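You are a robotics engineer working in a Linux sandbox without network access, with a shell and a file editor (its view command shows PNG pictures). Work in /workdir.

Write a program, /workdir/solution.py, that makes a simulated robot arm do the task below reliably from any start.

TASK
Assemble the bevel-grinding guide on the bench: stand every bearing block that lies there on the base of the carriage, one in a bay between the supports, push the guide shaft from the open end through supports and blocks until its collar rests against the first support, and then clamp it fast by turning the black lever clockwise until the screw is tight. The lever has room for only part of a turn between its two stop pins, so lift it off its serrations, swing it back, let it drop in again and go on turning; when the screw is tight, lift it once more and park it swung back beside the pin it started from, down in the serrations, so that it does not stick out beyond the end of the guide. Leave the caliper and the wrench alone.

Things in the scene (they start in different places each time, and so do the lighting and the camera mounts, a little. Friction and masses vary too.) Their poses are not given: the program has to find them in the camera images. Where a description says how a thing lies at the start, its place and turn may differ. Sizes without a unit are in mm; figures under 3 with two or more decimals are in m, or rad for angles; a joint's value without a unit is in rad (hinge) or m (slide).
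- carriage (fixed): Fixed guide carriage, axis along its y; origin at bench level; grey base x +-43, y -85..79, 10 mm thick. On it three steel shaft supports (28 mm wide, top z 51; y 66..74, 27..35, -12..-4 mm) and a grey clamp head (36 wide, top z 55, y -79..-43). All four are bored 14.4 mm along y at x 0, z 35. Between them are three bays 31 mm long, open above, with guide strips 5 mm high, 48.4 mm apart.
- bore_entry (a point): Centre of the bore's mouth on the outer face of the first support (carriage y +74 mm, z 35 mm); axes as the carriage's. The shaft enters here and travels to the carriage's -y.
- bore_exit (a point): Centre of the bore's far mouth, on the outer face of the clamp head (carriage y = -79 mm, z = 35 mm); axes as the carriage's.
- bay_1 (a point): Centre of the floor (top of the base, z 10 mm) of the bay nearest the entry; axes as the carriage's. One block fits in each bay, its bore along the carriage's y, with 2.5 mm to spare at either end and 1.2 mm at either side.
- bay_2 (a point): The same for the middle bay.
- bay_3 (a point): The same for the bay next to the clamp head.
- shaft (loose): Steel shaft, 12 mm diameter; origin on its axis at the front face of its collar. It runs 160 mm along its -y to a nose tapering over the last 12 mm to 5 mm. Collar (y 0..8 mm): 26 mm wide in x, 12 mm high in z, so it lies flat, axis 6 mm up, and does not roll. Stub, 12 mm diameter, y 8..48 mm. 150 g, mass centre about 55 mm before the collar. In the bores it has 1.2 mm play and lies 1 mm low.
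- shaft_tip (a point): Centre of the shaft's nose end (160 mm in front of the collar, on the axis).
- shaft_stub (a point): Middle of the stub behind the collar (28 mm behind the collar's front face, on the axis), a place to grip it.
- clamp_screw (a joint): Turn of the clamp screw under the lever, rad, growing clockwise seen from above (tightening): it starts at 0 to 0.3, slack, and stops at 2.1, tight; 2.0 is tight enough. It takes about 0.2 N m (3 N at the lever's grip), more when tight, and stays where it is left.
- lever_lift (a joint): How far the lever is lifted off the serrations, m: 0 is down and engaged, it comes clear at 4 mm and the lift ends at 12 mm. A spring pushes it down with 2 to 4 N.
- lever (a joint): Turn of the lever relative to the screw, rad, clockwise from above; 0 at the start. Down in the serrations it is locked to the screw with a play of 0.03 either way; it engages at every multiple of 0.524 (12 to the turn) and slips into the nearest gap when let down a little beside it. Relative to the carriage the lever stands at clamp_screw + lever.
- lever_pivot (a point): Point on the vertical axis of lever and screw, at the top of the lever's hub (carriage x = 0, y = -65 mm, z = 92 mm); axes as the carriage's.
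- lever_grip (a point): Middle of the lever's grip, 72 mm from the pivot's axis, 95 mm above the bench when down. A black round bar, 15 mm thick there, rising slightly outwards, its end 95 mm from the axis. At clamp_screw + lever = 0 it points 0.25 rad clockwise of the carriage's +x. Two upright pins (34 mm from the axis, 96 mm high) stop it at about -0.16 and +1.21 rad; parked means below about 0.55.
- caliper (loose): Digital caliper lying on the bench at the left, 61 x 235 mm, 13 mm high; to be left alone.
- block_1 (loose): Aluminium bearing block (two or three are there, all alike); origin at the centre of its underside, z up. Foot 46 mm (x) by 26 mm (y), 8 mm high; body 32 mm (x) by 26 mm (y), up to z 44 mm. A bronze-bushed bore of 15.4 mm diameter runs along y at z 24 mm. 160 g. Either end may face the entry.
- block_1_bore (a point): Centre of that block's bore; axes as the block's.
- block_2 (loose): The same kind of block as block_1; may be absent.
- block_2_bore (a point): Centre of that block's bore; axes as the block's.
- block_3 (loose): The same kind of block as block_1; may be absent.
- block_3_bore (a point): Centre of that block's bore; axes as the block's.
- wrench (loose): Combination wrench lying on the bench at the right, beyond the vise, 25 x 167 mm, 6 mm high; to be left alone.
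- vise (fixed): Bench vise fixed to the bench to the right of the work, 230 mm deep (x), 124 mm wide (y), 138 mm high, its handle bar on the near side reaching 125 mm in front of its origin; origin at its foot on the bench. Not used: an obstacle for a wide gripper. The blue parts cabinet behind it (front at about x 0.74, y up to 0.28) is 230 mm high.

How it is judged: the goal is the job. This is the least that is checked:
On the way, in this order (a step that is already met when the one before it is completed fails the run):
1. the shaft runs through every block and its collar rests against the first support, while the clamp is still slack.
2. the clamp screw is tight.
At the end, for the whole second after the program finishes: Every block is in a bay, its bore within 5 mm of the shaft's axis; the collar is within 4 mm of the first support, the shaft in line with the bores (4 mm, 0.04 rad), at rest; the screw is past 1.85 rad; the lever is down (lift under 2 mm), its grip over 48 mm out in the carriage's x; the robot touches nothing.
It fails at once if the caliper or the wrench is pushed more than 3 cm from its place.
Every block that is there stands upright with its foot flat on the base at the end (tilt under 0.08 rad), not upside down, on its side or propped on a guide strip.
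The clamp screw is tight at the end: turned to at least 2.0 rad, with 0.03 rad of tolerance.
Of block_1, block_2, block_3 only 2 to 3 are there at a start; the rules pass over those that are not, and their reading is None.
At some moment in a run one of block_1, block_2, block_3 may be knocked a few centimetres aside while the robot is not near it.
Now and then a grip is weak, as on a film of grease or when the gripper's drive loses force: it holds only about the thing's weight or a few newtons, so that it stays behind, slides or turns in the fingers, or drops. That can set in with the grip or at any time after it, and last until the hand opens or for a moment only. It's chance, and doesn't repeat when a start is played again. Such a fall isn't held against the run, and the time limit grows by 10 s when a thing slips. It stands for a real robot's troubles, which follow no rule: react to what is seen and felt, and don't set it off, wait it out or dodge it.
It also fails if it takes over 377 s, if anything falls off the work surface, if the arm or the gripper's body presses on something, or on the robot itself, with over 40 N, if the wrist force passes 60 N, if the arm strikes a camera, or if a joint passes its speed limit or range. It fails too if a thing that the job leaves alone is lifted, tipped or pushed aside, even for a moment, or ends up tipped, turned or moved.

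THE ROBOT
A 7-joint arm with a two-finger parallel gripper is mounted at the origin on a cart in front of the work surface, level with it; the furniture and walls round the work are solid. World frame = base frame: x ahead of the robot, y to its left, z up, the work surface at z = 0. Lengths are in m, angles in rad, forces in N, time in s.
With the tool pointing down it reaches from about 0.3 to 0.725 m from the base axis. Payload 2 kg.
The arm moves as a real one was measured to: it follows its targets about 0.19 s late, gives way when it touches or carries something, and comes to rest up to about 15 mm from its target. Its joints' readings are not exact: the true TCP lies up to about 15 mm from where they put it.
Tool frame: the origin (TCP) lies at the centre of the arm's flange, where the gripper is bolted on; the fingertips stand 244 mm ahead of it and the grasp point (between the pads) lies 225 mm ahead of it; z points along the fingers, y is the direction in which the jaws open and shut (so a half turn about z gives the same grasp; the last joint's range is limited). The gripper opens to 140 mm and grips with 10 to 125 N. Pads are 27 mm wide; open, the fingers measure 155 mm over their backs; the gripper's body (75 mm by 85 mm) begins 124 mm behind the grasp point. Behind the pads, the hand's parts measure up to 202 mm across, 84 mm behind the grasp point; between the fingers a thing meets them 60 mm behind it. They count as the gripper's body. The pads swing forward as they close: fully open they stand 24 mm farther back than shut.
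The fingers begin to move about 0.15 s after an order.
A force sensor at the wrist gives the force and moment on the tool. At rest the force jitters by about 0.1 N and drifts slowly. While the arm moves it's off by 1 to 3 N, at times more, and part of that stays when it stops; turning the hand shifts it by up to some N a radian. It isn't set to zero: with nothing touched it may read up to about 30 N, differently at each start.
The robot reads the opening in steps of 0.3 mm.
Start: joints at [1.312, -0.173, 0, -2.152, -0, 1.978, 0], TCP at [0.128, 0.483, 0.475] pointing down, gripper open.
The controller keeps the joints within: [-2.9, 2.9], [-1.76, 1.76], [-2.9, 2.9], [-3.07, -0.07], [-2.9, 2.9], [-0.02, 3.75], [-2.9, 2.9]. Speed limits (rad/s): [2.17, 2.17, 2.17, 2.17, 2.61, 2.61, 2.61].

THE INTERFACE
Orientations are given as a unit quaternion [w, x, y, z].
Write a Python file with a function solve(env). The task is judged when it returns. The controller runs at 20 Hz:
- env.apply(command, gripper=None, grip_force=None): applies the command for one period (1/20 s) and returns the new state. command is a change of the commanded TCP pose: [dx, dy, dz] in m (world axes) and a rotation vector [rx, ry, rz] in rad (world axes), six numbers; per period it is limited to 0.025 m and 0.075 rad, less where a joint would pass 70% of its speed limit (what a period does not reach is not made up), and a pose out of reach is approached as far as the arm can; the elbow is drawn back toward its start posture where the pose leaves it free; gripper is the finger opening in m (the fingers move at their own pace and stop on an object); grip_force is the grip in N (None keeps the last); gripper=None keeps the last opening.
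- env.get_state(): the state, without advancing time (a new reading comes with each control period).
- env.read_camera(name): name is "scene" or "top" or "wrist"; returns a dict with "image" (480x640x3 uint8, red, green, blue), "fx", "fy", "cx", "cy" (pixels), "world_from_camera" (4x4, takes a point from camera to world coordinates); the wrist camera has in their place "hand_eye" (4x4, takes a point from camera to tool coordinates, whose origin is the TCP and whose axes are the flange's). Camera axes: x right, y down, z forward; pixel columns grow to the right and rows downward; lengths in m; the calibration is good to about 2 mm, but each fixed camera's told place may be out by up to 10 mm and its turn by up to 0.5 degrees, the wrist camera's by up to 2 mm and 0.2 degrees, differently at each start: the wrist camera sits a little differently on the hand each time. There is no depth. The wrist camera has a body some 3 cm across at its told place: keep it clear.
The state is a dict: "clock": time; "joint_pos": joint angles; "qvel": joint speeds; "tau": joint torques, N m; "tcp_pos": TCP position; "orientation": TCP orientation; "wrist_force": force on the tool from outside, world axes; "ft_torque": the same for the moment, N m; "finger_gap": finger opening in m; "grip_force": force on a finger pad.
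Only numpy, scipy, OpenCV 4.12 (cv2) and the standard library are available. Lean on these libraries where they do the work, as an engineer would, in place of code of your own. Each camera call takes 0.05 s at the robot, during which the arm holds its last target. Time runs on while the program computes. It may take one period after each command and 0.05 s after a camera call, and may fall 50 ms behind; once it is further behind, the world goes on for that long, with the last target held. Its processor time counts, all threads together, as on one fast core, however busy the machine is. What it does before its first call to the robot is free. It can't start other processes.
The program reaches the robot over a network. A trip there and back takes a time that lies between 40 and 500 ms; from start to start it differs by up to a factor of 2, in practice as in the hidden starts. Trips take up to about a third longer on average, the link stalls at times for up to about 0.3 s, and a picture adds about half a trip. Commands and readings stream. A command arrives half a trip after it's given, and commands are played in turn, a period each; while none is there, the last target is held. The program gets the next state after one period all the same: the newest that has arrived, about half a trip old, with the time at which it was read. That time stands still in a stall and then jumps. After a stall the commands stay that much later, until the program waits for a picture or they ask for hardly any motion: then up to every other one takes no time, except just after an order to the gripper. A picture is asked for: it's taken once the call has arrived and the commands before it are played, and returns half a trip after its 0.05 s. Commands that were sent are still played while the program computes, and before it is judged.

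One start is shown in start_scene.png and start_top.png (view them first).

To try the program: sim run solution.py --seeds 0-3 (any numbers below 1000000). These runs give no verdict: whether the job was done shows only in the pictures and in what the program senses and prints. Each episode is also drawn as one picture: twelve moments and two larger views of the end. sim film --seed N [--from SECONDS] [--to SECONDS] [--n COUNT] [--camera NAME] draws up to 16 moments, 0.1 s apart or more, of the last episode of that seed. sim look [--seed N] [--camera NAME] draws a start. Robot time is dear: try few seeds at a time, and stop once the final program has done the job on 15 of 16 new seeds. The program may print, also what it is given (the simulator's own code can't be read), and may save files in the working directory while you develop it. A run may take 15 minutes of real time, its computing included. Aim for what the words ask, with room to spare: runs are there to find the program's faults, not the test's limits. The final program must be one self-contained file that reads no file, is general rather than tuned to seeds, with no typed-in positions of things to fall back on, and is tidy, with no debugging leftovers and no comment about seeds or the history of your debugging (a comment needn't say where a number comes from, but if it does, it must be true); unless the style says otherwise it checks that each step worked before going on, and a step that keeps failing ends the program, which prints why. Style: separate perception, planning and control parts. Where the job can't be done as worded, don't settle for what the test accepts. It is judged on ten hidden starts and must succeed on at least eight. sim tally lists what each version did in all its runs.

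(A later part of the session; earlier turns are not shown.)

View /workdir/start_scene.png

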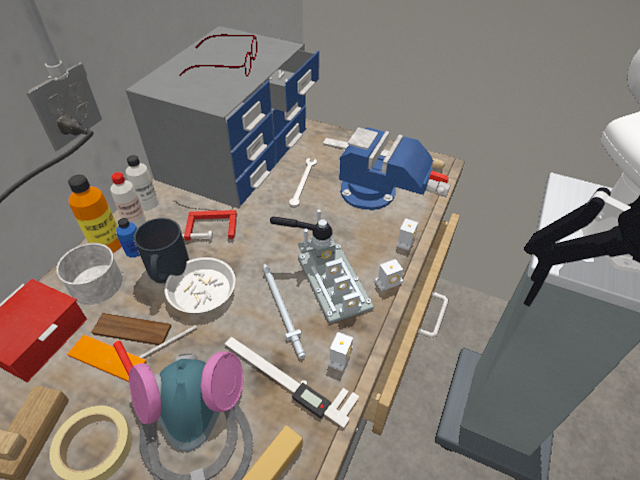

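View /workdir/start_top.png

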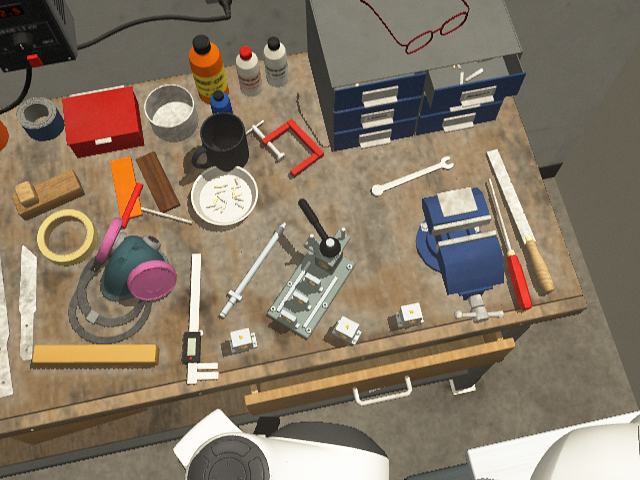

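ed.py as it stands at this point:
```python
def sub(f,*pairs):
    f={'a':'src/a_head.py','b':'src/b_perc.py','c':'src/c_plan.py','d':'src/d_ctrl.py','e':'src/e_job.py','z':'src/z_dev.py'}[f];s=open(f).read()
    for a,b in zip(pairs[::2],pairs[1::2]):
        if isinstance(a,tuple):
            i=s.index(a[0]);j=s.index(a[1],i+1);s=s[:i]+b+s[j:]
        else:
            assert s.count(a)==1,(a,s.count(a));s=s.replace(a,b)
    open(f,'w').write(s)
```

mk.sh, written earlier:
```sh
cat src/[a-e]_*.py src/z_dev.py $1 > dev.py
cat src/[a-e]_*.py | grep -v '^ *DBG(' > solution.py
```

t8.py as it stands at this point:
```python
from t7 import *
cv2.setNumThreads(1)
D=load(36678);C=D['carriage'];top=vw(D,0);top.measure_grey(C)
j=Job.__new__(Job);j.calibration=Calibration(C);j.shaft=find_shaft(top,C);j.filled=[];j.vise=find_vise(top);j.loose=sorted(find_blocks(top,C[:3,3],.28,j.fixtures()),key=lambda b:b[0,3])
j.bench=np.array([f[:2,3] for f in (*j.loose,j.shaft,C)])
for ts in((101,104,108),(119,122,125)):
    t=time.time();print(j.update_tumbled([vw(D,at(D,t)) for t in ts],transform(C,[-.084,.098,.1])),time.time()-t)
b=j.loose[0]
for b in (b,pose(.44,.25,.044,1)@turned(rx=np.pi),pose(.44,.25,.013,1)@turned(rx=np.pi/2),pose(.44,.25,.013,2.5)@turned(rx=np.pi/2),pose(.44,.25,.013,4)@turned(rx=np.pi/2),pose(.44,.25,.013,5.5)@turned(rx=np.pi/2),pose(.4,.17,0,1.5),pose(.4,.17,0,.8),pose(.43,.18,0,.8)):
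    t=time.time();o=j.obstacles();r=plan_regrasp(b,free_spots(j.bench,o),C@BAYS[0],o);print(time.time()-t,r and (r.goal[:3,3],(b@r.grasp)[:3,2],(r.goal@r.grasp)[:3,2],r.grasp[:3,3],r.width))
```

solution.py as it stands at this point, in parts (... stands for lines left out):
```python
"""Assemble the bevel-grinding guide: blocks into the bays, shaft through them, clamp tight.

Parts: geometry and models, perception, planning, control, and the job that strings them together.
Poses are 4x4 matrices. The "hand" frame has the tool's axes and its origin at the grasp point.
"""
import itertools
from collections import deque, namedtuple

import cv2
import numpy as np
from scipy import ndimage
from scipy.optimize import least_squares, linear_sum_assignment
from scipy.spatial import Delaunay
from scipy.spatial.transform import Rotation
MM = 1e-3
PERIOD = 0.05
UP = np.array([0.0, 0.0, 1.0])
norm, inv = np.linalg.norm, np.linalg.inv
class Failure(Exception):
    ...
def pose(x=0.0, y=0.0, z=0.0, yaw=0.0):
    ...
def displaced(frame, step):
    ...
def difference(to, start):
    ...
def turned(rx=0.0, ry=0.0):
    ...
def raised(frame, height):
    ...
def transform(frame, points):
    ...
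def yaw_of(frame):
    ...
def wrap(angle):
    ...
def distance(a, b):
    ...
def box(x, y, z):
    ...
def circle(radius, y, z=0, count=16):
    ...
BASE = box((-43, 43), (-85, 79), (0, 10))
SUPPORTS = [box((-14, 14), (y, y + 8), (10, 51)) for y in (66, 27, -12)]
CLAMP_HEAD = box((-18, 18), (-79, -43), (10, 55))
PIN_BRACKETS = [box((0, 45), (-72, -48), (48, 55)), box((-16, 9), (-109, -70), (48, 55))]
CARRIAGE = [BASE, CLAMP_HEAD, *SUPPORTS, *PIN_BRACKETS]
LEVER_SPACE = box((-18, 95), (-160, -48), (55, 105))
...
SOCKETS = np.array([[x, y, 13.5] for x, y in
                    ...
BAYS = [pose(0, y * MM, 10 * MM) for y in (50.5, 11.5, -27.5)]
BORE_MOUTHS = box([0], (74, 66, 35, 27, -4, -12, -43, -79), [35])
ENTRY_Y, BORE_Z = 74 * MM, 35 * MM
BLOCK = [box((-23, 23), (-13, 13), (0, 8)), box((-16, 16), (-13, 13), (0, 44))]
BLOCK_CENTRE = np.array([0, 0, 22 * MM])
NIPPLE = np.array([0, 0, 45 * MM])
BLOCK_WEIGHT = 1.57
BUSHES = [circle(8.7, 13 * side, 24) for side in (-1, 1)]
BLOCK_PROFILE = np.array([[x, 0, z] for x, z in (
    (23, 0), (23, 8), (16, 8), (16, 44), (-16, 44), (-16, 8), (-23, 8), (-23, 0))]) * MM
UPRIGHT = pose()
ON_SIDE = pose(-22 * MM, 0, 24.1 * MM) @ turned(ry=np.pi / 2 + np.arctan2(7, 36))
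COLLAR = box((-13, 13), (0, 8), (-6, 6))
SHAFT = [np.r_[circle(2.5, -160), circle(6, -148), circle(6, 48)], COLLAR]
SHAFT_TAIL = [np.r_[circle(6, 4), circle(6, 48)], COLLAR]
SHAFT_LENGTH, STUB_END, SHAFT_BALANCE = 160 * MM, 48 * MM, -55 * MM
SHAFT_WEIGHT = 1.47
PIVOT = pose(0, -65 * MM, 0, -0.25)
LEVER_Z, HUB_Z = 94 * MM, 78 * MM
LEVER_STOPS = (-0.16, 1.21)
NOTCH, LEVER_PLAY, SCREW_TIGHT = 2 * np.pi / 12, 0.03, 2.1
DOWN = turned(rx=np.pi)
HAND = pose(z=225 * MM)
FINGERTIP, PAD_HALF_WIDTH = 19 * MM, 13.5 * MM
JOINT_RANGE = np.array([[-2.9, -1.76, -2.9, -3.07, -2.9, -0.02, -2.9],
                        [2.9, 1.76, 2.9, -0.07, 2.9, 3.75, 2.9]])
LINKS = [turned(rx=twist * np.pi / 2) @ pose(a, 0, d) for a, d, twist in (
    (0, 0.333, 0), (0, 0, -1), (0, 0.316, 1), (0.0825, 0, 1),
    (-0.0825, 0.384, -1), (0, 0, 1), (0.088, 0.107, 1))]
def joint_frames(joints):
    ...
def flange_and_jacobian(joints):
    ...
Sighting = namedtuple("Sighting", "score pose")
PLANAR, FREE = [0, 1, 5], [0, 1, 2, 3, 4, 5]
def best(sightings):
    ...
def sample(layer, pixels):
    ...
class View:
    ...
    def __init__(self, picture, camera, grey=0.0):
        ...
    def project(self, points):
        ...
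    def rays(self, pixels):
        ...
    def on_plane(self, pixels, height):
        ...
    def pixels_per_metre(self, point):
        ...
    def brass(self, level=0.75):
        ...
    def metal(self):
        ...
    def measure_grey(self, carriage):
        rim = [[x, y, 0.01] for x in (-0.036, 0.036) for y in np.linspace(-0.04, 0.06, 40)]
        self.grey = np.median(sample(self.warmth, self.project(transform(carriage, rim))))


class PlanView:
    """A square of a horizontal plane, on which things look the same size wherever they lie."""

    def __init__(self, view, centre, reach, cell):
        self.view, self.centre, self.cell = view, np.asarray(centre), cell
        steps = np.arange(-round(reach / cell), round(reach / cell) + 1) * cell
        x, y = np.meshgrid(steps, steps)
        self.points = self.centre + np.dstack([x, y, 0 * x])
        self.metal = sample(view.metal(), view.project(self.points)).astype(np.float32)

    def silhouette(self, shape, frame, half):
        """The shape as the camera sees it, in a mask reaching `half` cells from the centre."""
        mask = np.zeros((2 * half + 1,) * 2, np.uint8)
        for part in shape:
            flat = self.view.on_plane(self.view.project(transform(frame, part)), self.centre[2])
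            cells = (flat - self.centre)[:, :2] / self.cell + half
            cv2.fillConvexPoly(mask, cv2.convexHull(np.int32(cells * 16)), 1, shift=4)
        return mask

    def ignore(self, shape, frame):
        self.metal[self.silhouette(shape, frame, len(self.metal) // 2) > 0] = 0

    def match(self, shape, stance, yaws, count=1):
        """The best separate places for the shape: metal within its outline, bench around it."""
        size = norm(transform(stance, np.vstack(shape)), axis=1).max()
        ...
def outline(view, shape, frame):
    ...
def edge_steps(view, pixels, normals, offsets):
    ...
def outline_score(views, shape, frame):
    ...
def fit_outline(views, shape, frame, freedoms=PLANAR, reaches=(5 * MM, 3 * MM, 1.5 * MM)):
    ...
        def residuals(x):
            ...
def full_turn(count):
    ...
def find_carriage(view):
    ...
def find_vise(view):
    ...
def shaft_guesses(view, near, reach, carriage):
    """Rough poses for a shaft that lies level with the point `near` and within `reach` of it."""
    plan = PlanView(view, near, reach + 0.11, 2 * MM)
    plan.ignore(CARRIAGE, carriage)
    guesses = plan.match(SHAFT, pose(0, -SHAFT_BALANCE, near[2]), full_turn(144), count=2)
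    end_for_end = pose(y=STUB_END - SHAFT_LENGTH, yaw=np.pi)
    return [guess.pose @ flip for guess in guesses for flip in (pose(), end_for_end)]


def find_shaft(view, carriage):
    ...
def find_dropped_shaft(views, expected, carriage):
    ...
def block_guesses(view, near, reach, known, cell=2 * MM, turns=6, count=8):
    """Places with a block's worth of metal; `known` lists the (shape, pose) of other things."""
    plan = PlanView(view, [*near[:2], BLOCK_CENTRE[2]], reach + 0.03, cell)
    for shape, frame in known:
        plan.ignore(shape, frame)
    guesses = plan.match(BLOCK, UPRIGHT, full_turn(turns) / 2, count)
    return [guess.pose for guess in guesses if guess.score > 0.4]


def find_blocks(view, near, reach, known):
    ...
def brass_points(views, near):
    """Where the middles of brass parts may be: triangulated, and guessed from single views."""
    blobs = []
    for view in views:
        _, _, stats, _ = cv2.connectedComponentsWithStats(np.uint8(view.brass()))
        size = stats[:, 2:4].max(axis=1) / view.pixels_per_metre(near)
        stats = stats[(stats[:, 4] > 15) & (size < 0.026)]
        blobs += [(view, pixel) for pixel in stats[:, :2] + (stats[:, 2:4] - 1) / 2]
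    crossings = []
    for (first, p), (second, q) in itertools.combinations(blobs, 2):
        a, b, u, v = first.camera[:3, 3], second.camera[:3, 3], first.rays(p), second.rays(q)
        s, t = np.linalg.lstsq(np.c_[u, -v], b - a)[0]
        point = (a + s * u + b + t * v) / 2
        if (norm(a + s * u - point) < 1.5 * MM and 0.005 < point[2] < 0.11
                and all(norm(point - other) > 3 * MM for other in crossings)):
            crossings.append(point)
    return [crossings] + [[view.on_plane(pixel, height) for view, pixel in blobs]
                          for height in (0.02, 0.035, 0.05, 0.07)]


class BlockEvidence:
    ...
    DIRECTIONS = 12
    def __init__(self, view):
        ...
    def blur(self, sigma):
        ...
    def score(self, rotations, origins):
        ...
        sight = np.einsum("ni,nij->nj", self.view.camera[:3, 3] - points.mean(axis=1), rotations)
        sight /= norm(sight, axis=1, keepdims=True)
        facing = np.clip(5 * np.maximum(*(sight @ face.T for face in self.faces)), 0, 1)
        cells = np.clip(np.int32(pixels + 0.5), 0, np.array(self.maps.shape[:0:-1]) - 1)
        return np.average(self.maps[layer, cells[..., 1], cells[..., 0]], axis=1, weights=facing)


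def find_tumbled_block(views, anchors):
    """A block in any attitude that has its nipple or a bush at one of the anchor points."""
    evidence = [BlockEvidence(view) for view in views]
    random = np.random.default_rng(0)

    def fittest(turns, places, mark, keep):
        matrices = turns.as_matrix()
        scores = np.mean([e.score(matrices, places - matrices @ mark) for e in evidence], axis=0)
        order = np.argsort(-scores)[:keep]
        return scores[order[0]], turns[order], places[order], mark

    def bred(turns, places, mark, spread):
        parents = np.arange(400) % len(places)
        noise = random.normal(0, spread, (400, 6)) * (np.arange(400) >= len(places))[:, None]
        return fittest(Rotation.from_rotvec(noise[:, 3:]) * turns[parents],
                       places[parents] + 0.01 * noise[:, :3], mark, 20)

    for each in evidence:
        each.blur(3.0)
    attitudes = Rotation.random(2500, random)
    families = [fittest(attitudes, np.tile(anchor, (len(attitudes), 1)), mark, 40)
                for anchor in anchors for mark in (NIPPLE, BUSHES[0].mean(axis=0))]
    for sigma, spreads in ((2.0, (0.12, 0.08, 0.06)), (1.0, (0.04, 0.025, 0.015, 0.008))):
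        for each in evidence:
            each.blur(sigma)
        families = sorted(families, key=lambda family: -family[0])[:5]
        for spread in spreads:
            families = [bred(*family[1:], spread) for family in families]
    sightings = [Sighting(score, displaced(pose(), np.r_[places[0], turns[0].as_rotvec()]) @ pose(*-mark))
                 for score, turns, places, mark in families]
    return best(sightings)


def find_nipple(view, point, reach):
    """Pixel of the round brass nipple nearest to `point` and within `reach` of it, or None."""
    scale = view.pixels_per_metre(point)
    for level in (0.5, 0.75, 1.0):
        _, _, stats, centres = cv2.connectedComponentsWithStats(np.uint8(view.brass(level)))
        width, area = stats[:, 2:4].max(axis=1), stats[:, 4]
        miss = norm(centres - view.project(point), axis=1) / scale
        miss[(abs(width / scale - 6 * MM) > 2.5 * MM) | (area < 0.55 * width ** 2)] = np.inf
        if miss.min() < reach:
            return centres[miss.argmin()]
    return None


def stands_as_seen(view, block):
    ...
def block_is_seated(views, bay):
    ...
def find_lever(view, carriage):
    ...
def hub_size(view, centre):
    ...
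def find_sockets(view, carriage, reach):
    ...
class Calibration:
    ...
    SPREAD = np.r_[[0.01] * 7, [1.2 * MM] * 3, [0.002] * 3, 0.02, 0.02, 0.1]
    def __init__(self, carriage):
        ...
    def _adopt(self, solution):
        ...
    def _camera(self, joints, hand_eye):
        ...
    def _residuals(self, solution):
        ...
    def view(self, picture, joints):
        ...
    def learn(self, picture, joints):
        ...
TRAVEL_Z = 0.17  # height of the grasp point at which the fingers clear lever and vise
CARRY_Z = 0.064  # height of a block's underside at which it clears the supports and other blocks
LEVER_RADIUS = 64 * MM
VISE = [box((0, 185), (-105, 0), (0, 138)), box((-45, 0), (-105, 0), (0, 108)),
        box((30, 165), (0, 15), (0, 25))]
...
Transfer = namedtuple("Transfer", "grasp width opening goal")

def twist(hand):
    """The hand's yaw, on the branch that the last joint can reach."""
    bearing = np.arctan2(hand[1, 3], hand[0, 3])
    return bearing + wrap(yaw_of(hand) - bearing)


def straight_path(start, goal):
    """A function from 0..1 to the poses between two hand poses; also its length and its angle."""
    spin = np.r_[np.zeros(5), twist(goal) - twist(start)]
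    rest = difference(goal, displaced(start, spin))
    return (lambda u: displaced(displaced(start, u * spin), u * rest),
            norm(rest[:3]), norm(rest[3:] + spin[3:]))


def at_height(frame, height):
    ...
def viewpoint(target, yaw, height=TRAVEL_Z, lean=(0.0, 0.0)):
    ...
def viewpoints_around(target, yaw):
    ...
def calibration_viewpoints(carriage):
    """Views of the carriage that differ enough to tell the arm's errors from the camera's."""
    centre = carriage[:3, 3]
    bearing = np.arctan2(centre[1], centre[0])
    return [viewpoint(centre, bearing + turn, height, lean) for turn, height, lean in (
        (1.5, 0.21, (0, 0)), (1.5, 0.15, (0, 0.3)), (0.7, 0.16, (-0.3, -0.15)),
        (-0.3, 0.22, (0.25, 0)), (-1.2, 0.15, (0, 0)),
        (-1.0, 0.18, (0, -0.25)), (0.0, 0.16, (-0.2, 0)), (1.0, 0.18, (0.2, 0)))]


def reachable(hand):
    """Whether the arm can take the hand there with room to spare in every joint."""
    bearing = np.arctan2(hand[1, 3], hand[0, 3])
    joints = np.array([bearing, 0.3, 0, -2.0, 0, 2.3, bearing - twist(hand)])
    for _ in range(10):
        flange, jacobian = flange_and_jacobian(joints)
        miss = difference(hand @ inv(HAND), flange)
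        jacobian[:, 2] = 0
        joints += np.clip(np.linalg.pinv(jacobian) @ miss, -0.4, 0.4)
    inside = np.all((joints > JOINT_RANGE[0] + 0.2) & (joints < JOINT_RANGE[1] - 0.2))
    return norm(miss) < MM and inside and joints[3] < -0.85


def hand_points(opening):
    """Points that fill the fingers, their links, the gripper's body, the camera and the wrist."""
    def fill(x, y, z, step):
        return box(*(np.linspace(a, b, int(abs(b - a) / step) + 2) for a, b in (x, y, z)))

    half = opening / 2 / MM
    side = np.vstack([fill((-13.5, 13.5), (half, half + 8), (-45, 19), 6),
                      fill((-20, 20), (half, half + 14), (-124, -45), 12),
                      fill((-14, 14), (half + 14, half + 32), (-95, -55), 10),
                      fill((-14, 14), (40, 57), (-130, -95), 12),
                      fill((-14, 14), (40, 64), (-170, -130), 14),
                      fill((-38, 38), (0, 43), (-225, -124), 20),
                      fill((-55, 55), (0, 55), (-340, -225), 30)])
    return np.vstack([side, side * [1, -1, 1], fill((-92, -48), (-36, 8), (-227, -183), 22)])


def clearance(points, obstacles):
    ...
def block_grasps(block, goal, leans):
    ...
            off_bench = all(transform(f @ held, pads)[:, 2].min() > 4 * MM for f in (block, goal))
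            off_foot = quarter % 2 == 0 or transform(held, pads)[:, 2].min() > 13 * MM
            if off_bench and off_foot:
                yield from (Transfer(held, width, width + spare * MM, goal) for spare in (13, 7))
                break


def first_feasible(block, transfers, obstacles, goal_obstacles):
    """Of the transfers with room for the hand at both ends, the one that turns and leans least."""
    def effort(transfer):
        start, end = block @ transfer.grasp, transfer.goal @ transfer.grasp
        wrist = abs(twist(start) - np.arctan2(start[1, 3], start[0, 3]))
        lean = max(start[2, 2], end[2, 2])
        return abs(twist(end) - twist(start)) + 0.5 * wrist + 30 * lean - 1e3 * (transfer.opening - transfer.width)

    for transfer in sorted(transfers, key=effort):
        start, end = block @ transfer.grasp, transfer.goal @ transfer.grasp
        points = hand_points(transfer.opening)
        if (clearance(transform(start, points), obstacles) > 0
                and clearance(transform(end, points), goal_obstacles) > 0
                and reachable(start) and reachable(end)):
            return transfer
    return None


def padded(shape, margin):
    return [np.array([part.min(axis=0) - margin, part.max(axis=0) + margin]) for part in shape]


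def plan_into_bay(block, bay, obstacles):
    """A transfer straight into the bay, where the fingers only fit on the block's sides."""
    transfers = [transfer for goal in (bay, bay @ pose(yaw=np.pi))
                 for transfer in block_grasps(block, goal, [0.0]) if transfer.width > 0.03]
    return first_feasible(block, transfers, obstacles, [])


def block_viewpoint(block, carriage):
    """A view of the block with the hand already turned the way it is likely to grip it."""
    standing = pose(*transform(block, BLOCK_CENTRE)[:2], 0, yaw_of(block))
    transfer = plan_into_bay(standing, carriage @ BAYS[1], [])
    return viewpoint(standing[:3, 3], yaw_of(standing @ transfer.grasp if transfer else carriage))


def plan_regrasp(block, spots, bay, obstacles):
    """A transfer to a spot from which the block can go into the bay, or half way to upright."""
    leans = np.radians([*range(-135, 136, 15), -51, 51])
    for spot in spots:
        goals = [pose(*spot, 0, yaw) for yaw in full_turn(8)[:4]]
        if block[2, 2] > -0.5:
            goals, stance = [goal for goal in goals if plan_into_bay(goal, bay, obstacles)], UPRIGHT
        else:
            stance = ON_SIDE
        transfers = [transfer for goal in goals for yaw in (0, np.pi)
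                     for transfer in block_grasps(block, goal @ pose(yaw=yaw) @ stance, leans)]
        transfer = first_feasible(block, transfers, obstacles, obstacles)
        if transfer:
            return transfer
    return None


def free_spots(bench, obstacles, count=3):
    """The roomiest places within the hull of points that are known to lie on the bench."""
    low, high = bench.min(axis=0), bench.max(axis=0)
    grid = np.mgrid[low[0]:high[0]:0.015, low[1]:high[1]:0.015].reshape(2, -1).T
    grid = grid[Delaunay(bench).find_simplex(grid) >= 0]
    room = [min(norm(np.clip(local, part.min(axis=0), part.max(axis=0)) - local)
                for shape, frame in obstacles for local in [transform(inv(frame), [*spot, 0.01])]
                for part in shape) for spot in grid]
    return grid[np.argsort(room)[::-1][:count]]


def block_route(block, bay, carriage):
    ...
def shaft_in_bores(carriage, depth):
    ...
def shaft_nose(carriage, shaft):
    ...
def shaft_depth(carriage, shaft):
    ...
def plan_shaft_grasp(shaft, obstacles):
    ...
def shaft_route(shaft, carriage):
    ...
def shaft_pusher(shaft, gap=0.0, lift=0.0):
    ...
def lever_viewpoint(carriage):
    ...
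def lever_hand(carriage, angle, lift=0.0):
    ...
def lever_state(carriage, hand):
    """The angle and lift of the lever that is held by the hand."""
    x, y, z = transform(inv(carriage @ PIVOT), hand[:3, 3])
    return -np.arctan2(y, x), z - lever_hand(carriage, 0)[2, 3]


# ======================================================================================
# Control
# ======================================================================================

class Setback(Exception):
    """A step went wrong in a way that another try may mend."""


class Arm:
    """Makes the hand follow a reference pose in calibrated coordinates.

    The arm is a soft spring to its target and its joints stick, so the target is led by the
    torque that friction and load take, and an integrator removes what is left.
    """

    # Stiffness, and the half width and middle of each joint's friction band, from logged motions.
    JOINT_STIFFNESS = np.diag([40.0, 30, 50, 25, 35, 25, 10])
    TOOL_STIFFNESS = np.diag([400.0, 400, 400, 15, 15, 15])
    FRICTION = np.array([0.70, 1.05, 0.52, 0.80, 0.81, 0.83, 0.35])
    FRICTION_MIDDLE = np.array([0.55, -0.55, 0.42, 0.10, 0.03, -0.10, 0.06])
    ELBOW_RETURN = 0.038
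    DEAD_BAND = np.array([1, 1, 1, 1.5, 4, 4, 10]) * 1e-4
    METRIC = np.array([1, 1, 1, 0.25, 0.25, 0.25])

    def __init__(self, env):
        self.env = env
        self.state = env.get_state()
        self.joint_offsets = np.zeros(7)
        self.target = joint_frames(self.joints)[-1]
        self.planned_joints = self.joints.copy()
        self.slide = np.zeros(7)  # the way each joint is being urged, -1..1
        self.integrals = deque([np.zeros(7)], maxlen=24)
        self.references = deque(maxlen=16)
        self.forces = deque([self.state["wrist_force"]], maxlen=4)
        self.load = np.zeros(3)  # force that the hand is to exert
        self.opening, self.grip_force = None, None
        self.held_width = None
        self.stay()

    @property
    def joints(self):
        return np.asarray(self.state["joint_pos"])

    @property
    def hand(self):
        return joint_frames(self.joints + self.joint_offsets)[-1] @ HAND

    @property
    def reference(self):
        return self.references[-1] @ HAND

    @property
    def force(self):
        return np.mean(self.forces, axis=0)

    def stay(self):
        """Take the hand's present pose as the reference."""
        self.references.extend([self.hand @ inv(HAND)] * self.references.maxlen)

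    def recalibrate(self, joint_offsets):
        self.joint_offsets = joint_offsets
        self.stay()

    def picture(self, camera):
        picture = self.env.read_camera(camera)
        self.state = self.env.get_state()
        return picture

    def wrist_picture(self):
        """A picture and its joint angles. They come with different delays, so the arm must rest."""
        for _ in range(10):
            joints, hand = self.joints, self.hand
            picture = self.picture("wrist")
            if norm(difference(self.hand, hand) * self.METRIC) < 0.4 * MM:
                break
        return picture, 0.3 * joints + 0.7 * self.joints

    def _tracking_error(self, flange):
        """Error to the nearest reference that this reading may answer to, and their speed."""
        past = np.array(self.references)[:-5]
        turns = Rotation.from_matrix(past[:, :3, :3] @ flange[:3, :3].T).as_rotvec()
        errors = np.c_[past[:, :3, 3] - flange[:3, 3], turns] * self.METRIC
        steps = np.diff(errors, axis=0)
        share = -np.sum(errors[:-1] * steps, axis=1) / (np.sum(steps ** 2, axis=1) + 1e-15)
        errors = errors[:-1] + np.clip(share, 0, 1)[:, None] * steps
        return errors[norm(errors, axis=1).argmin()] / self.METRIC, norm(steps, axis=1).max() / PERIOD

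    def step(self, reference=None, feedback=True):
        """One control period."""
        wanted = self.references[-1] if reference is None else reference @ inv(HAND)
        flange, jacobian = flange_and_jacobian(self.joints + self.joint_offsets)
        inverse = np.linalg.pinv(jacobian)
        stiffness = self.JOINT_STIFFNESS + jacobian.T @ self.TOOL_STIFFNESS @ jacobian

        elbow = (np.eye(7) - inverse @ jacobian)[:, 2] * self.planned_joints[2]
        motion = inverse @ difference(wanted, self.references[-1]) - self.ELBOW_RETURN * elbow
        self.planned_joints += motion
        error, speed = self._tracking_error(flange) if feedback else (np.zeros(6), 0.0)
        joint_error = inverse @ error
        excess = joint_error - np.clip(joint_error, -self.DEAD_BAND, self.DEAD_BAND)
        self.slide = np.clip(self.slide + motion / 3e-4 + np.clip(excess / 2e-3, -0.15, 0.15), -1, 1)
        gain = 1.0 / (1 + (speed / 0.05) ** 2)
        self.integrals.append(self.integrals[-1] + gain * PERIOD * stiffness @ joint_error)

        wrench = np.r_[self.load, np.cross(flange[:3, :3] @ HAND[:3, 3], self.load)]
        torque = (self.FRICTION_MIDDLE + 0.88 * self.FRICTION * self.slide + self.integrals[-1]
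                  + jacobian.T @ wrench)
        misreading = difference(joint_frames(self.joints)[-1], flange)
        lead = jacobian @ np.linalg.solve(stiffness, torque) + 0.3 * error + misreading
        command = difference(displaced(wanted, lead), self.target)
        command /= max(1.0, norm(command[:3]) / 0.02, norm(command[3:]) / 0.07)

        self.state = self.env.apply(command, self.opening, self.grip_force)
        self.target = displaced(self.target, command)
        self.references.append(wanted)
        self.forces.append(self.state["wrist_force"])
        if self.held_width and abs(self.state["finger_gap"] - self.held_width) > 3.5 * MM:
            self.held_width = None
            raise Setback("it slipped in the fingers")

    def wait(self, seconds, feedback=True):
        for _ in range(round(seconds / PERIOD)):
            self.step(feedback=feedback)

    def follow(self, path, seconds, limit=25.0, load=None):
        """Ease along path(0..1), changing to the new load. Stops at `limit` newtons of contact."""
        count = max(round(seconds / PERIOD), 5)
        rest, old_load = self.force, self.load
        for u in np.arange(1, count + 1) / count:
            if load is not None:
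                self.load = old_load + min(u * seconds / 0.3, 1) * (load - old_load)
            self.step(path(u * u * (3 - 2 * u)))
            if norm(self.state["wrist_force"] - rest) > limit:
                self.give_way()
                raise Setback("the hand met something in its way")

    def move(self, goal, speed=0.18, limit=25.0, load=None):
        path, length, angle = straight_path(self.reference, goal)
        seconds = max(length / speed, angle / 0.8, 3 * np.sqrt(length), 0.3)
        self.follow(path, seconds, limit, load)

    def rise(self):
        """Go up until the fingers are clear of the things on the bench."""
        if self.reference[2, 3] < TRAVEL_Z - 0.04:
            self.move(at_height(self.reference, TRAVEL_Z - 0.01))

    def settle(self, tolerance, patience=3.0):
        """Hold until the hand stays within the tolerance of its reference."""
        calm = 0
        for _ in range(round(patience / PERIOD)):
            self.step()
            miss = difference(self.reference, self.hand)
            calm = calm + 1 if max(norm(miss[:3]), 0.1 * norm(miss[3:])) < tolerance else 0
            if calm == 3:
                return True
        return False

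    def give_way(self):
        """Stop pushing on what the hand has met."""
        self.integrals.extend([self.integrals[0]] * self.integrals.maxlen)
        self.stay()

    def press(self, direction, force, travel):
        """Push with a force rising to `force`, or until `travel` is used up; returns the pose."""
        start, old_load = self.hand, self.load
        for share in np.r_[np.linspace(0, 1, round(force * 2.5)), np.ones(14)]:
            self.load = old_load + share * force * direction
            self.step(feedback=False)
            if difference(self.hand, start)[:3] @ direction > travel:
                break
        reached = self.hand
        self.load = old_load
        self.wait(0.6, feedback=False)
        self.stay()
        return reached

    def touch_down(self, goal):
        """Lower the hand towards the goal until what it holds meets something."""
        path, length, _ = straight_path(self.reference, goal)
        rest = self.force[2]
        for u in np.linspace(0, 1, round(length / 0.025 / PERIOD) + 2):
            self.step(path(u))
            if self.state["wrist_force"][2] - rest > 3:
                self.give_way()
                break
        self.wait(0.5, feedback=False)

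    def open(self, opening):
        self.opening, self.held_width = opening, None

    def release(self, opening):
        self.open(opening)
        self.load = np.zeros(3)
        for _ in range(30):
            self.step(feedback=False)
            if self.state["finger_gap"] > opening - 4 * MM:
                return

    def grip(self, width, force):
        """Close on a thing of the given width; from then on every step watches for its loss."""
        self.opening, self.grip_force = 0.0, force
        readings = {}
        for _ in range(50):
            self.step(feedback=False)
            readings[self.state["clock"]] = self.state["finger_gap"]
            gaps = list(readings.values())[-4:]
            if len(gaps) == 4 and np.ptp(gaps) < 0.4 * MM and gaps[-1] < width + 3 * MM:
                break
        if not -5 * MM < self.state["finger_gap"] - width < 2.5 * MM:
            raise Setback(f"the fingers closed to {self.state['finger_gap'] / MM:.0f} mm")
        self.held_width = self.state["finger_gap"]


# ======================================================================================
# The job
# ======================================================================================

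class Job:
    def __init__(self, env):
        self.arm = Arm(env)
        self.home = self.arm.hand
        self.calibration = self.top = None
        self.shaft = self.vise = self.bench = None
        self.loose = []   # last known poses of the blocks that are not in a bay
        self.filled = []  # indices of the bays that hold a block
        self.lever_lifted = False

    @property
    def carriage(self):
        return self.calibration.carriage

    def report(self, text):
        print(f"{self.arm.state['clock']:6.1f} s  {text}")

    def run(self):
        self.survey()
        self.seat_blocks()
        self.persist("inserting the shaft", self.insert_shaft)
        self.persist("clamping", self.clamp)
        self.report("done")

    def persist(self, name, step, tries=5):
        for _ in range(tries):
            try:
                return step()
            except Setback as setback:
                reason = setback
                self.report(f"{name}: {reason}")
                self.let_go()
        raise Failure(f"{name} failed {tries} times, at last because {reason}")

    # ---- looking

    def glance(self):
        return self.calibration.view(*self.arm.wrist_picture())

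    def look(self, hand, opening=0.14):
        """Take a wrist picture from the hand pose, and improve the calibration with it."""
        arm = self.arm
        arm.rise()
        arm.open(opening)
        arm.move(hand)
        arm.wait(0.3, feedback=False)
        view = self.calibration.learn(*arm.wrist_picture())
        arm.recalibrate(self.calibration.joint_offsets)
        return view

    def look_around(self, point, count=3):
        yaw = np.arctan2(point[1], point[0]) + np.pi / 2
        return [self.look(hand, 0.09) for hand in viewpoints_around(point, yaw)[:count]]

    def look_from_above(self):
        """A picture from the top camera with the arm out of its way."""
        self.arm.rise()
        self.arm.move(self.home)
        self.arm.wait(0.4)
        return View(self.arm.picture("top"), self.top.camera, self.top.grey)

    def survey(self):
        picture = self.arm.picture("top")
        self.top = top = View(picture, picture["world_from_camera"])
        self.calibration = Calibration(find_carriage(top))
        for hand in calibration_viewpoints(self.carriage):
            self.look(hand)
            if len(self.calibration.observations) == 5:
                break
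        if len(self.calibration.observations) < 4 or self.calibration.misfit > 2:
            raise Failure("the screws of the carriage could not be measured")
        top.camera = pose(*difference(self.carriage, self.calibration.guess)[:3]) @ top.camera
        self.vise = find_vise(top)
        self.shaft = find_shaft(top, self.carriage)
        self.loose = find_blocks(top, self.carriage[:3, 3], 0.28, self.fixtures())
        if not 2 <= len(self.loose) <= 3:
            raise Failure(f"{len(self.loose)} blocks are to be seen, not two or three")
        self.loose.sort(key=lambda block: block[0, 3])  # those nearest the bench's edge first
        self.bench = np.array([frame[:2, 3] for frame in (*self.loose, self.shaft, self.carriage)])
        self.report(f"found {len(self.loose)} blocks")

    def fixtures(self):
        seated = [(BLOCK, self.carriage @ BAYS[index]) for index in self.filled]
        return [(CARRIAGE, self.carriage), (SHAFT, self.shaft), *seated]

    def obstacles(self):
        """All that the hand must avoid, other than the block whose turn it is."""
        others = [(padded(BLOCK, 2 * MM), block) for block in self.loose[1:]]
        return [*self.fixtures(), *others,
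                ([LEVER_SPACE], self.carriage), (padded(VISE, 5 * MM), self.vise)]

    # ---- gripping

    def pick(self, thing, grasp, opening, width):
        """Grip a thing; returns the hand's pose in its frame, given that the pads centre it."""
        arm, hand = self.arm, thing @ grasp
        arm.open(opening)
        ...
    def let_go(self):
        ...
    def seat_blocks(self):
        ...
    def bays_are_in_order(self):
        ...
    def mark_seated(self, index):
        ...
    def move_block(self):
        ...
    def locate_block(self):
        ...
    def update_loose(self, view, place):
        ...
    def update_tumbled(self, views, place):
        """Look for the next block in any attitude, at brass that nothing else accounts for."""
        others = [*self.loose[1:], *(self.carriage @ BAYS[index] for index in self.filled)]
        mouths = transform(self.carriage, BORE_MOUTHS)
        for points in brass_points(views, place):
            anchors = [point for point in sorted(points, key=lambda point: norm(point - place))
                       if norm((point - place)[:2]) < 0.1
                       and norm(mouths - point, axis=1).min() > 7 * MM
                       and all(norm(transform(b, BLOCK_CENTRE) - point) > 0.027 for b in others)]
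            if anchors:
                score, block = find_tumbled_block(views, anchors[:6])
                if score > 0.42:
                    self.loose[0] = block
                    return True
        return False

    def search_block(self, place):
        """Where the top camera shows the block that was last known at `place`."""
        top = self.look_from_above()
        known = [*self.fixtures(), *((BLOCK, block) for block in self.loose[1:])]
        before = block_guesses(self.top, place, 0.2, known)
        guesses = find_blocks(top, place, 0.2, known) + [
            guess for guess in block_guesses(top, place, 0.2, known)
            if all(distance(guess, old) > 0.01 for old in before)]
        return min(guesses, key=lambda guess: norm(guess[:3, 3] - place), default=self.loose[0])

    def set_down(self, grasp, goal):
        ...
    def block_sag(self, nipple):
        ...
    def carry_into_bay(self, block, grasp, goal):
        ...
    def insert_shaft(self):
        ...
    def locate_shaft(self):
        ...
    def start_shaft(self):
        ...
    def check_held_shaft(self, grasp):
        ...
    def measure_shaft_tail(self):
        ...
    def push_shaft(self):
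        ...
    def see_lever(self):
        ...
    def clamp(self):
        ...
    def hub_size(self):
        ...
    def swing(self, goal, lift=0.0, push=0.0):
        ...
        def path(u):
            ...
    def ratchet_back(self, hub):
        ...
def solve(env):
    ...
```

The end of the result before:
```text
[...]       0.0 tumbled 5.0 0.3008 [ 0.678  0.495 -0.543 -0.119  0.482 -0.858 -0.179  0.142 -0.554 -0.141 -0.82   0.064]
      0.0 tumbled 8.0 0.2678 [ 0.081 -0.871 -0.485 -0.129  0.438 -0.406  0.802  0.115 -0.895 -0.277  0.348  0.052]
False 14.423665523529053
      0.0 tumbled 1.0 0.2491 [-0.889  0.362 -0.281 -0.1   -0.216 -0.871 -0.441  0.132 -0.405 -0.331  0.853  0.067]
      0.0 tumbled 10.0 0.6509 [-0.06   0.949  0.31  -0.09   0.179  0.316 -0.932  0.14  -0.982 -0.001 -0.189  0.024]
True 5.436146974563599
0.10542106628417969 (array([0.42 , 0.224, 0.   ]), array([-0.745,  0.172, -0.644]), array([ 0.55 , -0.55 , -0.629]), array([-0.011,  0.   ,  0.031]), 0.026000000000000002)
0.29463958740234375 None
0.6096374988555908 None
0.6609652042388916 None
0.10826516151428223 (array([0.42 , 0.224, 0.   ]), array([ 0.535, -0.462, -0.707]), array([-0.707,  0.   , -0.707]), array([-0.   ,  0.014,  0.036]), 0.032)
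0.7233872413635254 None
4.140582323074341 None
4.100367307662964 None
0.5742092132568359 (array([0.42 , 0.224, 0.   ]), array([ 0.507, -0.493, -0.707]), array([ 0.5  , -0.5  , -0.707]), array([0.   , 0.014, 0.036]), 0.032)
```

```bash
cd /workdir; cat >> t8.py <<'E'
print(j.vise[:2,3])
E
sed -i 's/^for ts in((101,104,108),(119,122,125))/for ts in((101,104,108),(119,122,125))[:int(sys.argv[1])]/' t8.py
python3 - <<'E'
from ed import sub
sub('a','ON_SIDE =','UPSIDE_DOWN = pose(z=44 * MM) @ turned(rx=np.pi)\nON_BORE_FACE = pose(0, 22 * MM, 13 * MM) @ turned(rx=np.pi / 2)\nON_SIDE =')
sub('b','''    return [crossings] + [[view.on_plane(pixel, height) for view, pixel in blobs]
                          for height in (0.02, 0.035, 0.05, 0.07)]
''','''    return crossings
''','"""Where the middles of brass parts may be: triangulated, and guessed from single views."""','"""Middles of the brass parts that show in at least two views."""',
('def find_tumbled_block','def find_nipple'),'''def resting_guesses(views, near, known):
    """Poses of a block lying on the bench that suit the metal nearest to the point `near`."""
    places = block_guesses(views[0], near, 0.08, known)
    guesses = []
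    for place in sorted(places, key=lambda place: norm((place[:3, 3] - near)[:2]))[:1]:
        plan = PlanView(views[0], transform(place, BLOCK_CENTRE), 0.05, 1.25 * MM, known)
        for stance in (UPRIGHT, UPSIDE_DOWN, ON_BORE_FACE, ON_SIDE):
            for yaws in np.split(full_turn(36), 2):
                guesses.append(fit_outline(views, BLOCK, plan.match(BLOCK, stance, yaws)[0].pose))
    return [guess.pose for guess in sorted(guesses, key=lambda guess: -guess.score)[:3]]


def find_tumbled_block(views, anchors, guesses):
    """A block in any attitude, near one of the guesses or with nipple or bush at an anchor point.

    Families of poses are bred against ever sharper evidence.
    """
    evidence = [BlockEvidence(view) for view in views]
    random = np.random.default_rng(0)

    def fittest(turns, places, mark):
        matrices = turns.as_matrix()
        scores = np.mean([e.score(matrices, places - matrices @ mark) for e in evidence], axis=0)
        order = np.argsort(-scores)[:25]
        return scores[order[0]], turns[order], places[order], mark

    def bred(turns, places, mark, spread):
        parents = np.arange(400) % len(places)
        noise = random.normal(0, spread, (400, 6)) * (np.arange(400) >= len(places))[:, None]
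        return fittest(Rotation.from_rotvec(noise[:, 3:]) * turns[parents],
                       places[parents] + noise[:, :3] * [0.01, 0.01, 0.025], mark)

    for each in evidence:
        each.blur(3.0)
    attitudes = Rotation.random(2500, random)
    families = [fittest(attitudes, np.tile(anchor, (len(attitudes), 1)), mark)
                for anchor in anchors for mark in (NIPPLE, BUSHES[0].mean(axis=0))]
    families = sorted(families, key=lambda family: -family[0])[:4]
    families += [fittest(Rotation.from_matrix([guess[:3, :3]]), transform(guess, [BLOCK_CENTRE]),
                         BLOCK_CENTRE) for guess in guesses]
    for sigma, spreads in ((2.0, (0.12, 0.08, 0.06)), (1.0, (0.04, 0.025, 0.015, 0.008))):
        for each in evidence:
            each.blur(sigma)
        for spread in spreads:
            families = [bred(*family[1:], spread) for family in families]
    return best(
        Sighting(score, displaced(pose(), np.r_[places[0], turns[0].as_rotvec()]) @ pose(*-mark))
        for score, turns, places, mark in families)


''',
'''def __init__(self, view, centre, reach, cell):
''','''def __init__(self, view, centre, reach, cell, known=()):
        """`known` lists the (shape, pose) of things whose metal is to be passed over."""
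''',
'''view.project(self.points)).astype(np.float32)
''','''view.project(self.points)).astype(np.float32)
        for shape, frame in known:
            self.metal[self.silhouette(shape, frame, len(steps) // 2) > 0] = 0
''',
('    def ignore','    def match'),'',
'''2 * MM)
    plan.ignore(CARRIAGE, carriage)''','2 * MM, [(CARRIAGE, carriage)])',
'''cell)
    for shape, frame in known:
        plan.ignore(shape, frame)''','cell, known)',
"; `known` lists the (shape, pose) of other things."," that the known things do not account for.")
sub('e',('        for points in brass_points','    def search_block'),'''        anchors = [point for point in brass_points(views, place)
                   if norm((point - place)[:2]) < 0.1
                   and norm(mouths - point, axis=1).min() > 7 * MM
                   and all(norm(transform(b, BLOCK_CENTRE) - point) > 0.027 for b in others)]
        guesses = resting_guesses(views, place, self.known())
        score, block = find_tumbled_block(views, anchors[:6], guesses)
        DBG("tumbled", len(anchors), score, None if block is None else (inv(self.carriage) @ block)[:3].ravel())
        if score > 0.4:
            self.loose[0] = block
        return score > 0.4

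''',
'''    def obstacles''','''    def known(self):
        """The things whose places are known, other than the block whose turn it is."""
        return [*self.fixtures(), *((BLOCK, block) for block in self.loose[1:])]

    def obstacles''',
('        """All that the hand must avoid','    # ---- gripping'),'''        return [*self.known(), ([LEVER_SPACE], self.carriage), (VISE, self.vise)]

''',
'known = [*self.fixtures(), *((BLOCK, block) for block in self.loose[1:])]','known = self.known()')
sub('c',('def padded','def plan_into_bay'),'',
('VISE = ','# `grasp`'),'''VISE = [box((35, 190), (-110, 4), (0, 140)), box((-4, 35), (-110, 4), (0, 130)),
        box((-48, 0), (-110, 4), (0, 110)), box((25, 170), (0, 18), (0, 28))]

''',
'obstacles) > 0\n                and clearance(transform(end, points), goal_obstacles) > 0','obstacles) > 1.5 * MM\n                and clearance(transform(end, points), goal_obstacles) > 1.5 * MM',
('def first_feasible','def plan_into_bay'),'''def easiest_transfer(block, goals, leans, obstacles, goal_obstacles, least_width=0.0):
    """Of the transfers with room for the hand at both ends, the one that leans and turns least."""
    def effort(transfer):
        start, end = block @ transfer.grasp, transfer.goal @ transfer.grasp
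        turning = abs(twist(end) - twist(start)) + 0.5 * abs(twist(start) - bearing_of(start))
        leaning = 30 * max(start[2, 2], end[2, 2]) - 4 * end[0, 2]
        return turning + leaning - (transfer.opening - transfer.width) / MM

    verdicts = {}

    def fits(hand, opening, things):
        key = hand.tobytes(), opening
        if key not in verdicts:
            room = clearance(transform(hand, hand_points(opening)), things)
            verdicts[key] = room > 1.5 * MM and reachable(hand)
        return verdicts[key]

    transfers = [transfer for goal in goals for yaw in (0, np.pi)
                 for transfer in block_grasps(block, goal @ pose(yaw=yaw), leans)
                 if transfer.width > least_width]
    return next((transfer for transfer in sorted(transfers, key=effort)
                 if fits(block @ transfer.grasp, transfer.opening, obstacles)
                 and fits(transfer.goal @ transfer.grasp, transfer.width + 0.014, goal_obstacles)),
                None)


''',
('    transfers = [transfer for goal in (bay,','def block_viewpoint'),'''    return easiest_transfer(block, [bay], [0.0], obstacles, [], least_width=0.03)


''',
('def plan_regrasp','def free_spots'),'''def plan_regrasp(block, spots, bay, obstacles):
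    """A transfer to a spot from which the block can go into the bay, or else a step towards it."""
    leans = np.radians([*range(-180, 180, 15), -51, 51])
    upright = [pose(*spot, 0, yaw) for spot in spots for yaw in full_turn(8)[:4]]
    choices = [[goal for goal in upright if plan_into_bay(goal, bay, obstacles)]]
    # A lying block is best righted with its top to the left of the robot, where there is room.
    for top_bearings in ([2.4], full_turn(8)):
        choices.append([pose(*spot, 0, bearing - np.arctan2(stance[1, 2], stance[0, 2])) @ stance
                        for spot, bearing, stance
                        in itertools.product(spots, top_bearings, (ON_BORE_FACE, ON_SIDE))])
    transfers = (easiest_transfer(block, goals, leans, obstacles, obstacles) for goals in choices)
    return next(filter(None, transfers), None)


''',
('def twist','def straight_path'),'''def bearing_of(frame):
    return np.arctan2(frame[1, 3], frame[0, 3])


def twist(hand):
    """The hand's yaw, on the branch that the last joint can reach."""
    return bearing_of(hand) + wrap(yaw_of(hand) - bearing_of(hand))


''',
'''    bearing = np.arctan2(hand[1, 3], hand[0, 3])
    joints''','''    bearing = bearing_of(hand)
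    joints''',
'''    centre = carriage[:3, 3]
    bearing = np.arctan2(centre[1], centre[0])
''','''    centre, bearing = carriage[:3, 3], bearing_of(carriage)
''',
'def hand_points','@functools.cache\ndef hand_points','count=3):','count=2):')
sub('a','import itertools','import functools\nimport itertools')
E
sh mk.sh drop.py; python3 t8.py 2
```

```text
      0.0 tumbled 0.0 0.5709 [-0.021  0.982  0.188 -0.099  0.189  0.188 -0.964  0.071 -0.982  0.015 -0.189  0.024]
True 2.1313564777374268
      0.0 tumbled 1.0 0.6524 [-0.056  0.951  0.303 -0.09   0.181  0.308 -0.934  0.14  -0.982  0.002 -0.19   0.024]
True 2.743617534637451
0.1700575351715088 (array([0.42 , 0.224, 0.   ]), array([-0.744,  0.18 , -0.644]), array([ 0.55 , -0.55 , -0.629]), array([-0.011,  0.   ,  0.031]), 0.026000000000000002)
0.4495062828063965 (array([0.398, 0.224, 0.024]), array([-0.382, -0.595, -0.707]), array([ 0.559, -0.   , -0.829]), array([ 0.01 , -0.   ,  0.012]), 0.026000000000000002)
0.4672975540161133 None
0.22682452201843262 (array([0.436, 0.209, 0.013]), array([-0.299, -0.401, -0.866]), array([ 0.369, -0.338, -0.866]), array([0.   , 0.023, 0.035]), 0.032)
0.1902468204498291 (array([0.42 , 0.224, 0.   ]), array([ 0.535, -0.462, -0.707]), array([ 0.707, -0.   , -0.707]), array([0.   , 0.014, 0.036]), 0.032)
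0.5257689952850342 None
0.6942579746246338 None
0.7100503444671631 None
0.3367323875427246 (array([0.42 , 0.224, 0.   ]), array([ 0.557, -0.541, -0.629]), array([ 0.55 , -0.55 , -0.629]), array([0.   , 0.017, 0.036]), 0.032)
[0.394 0.142]
```

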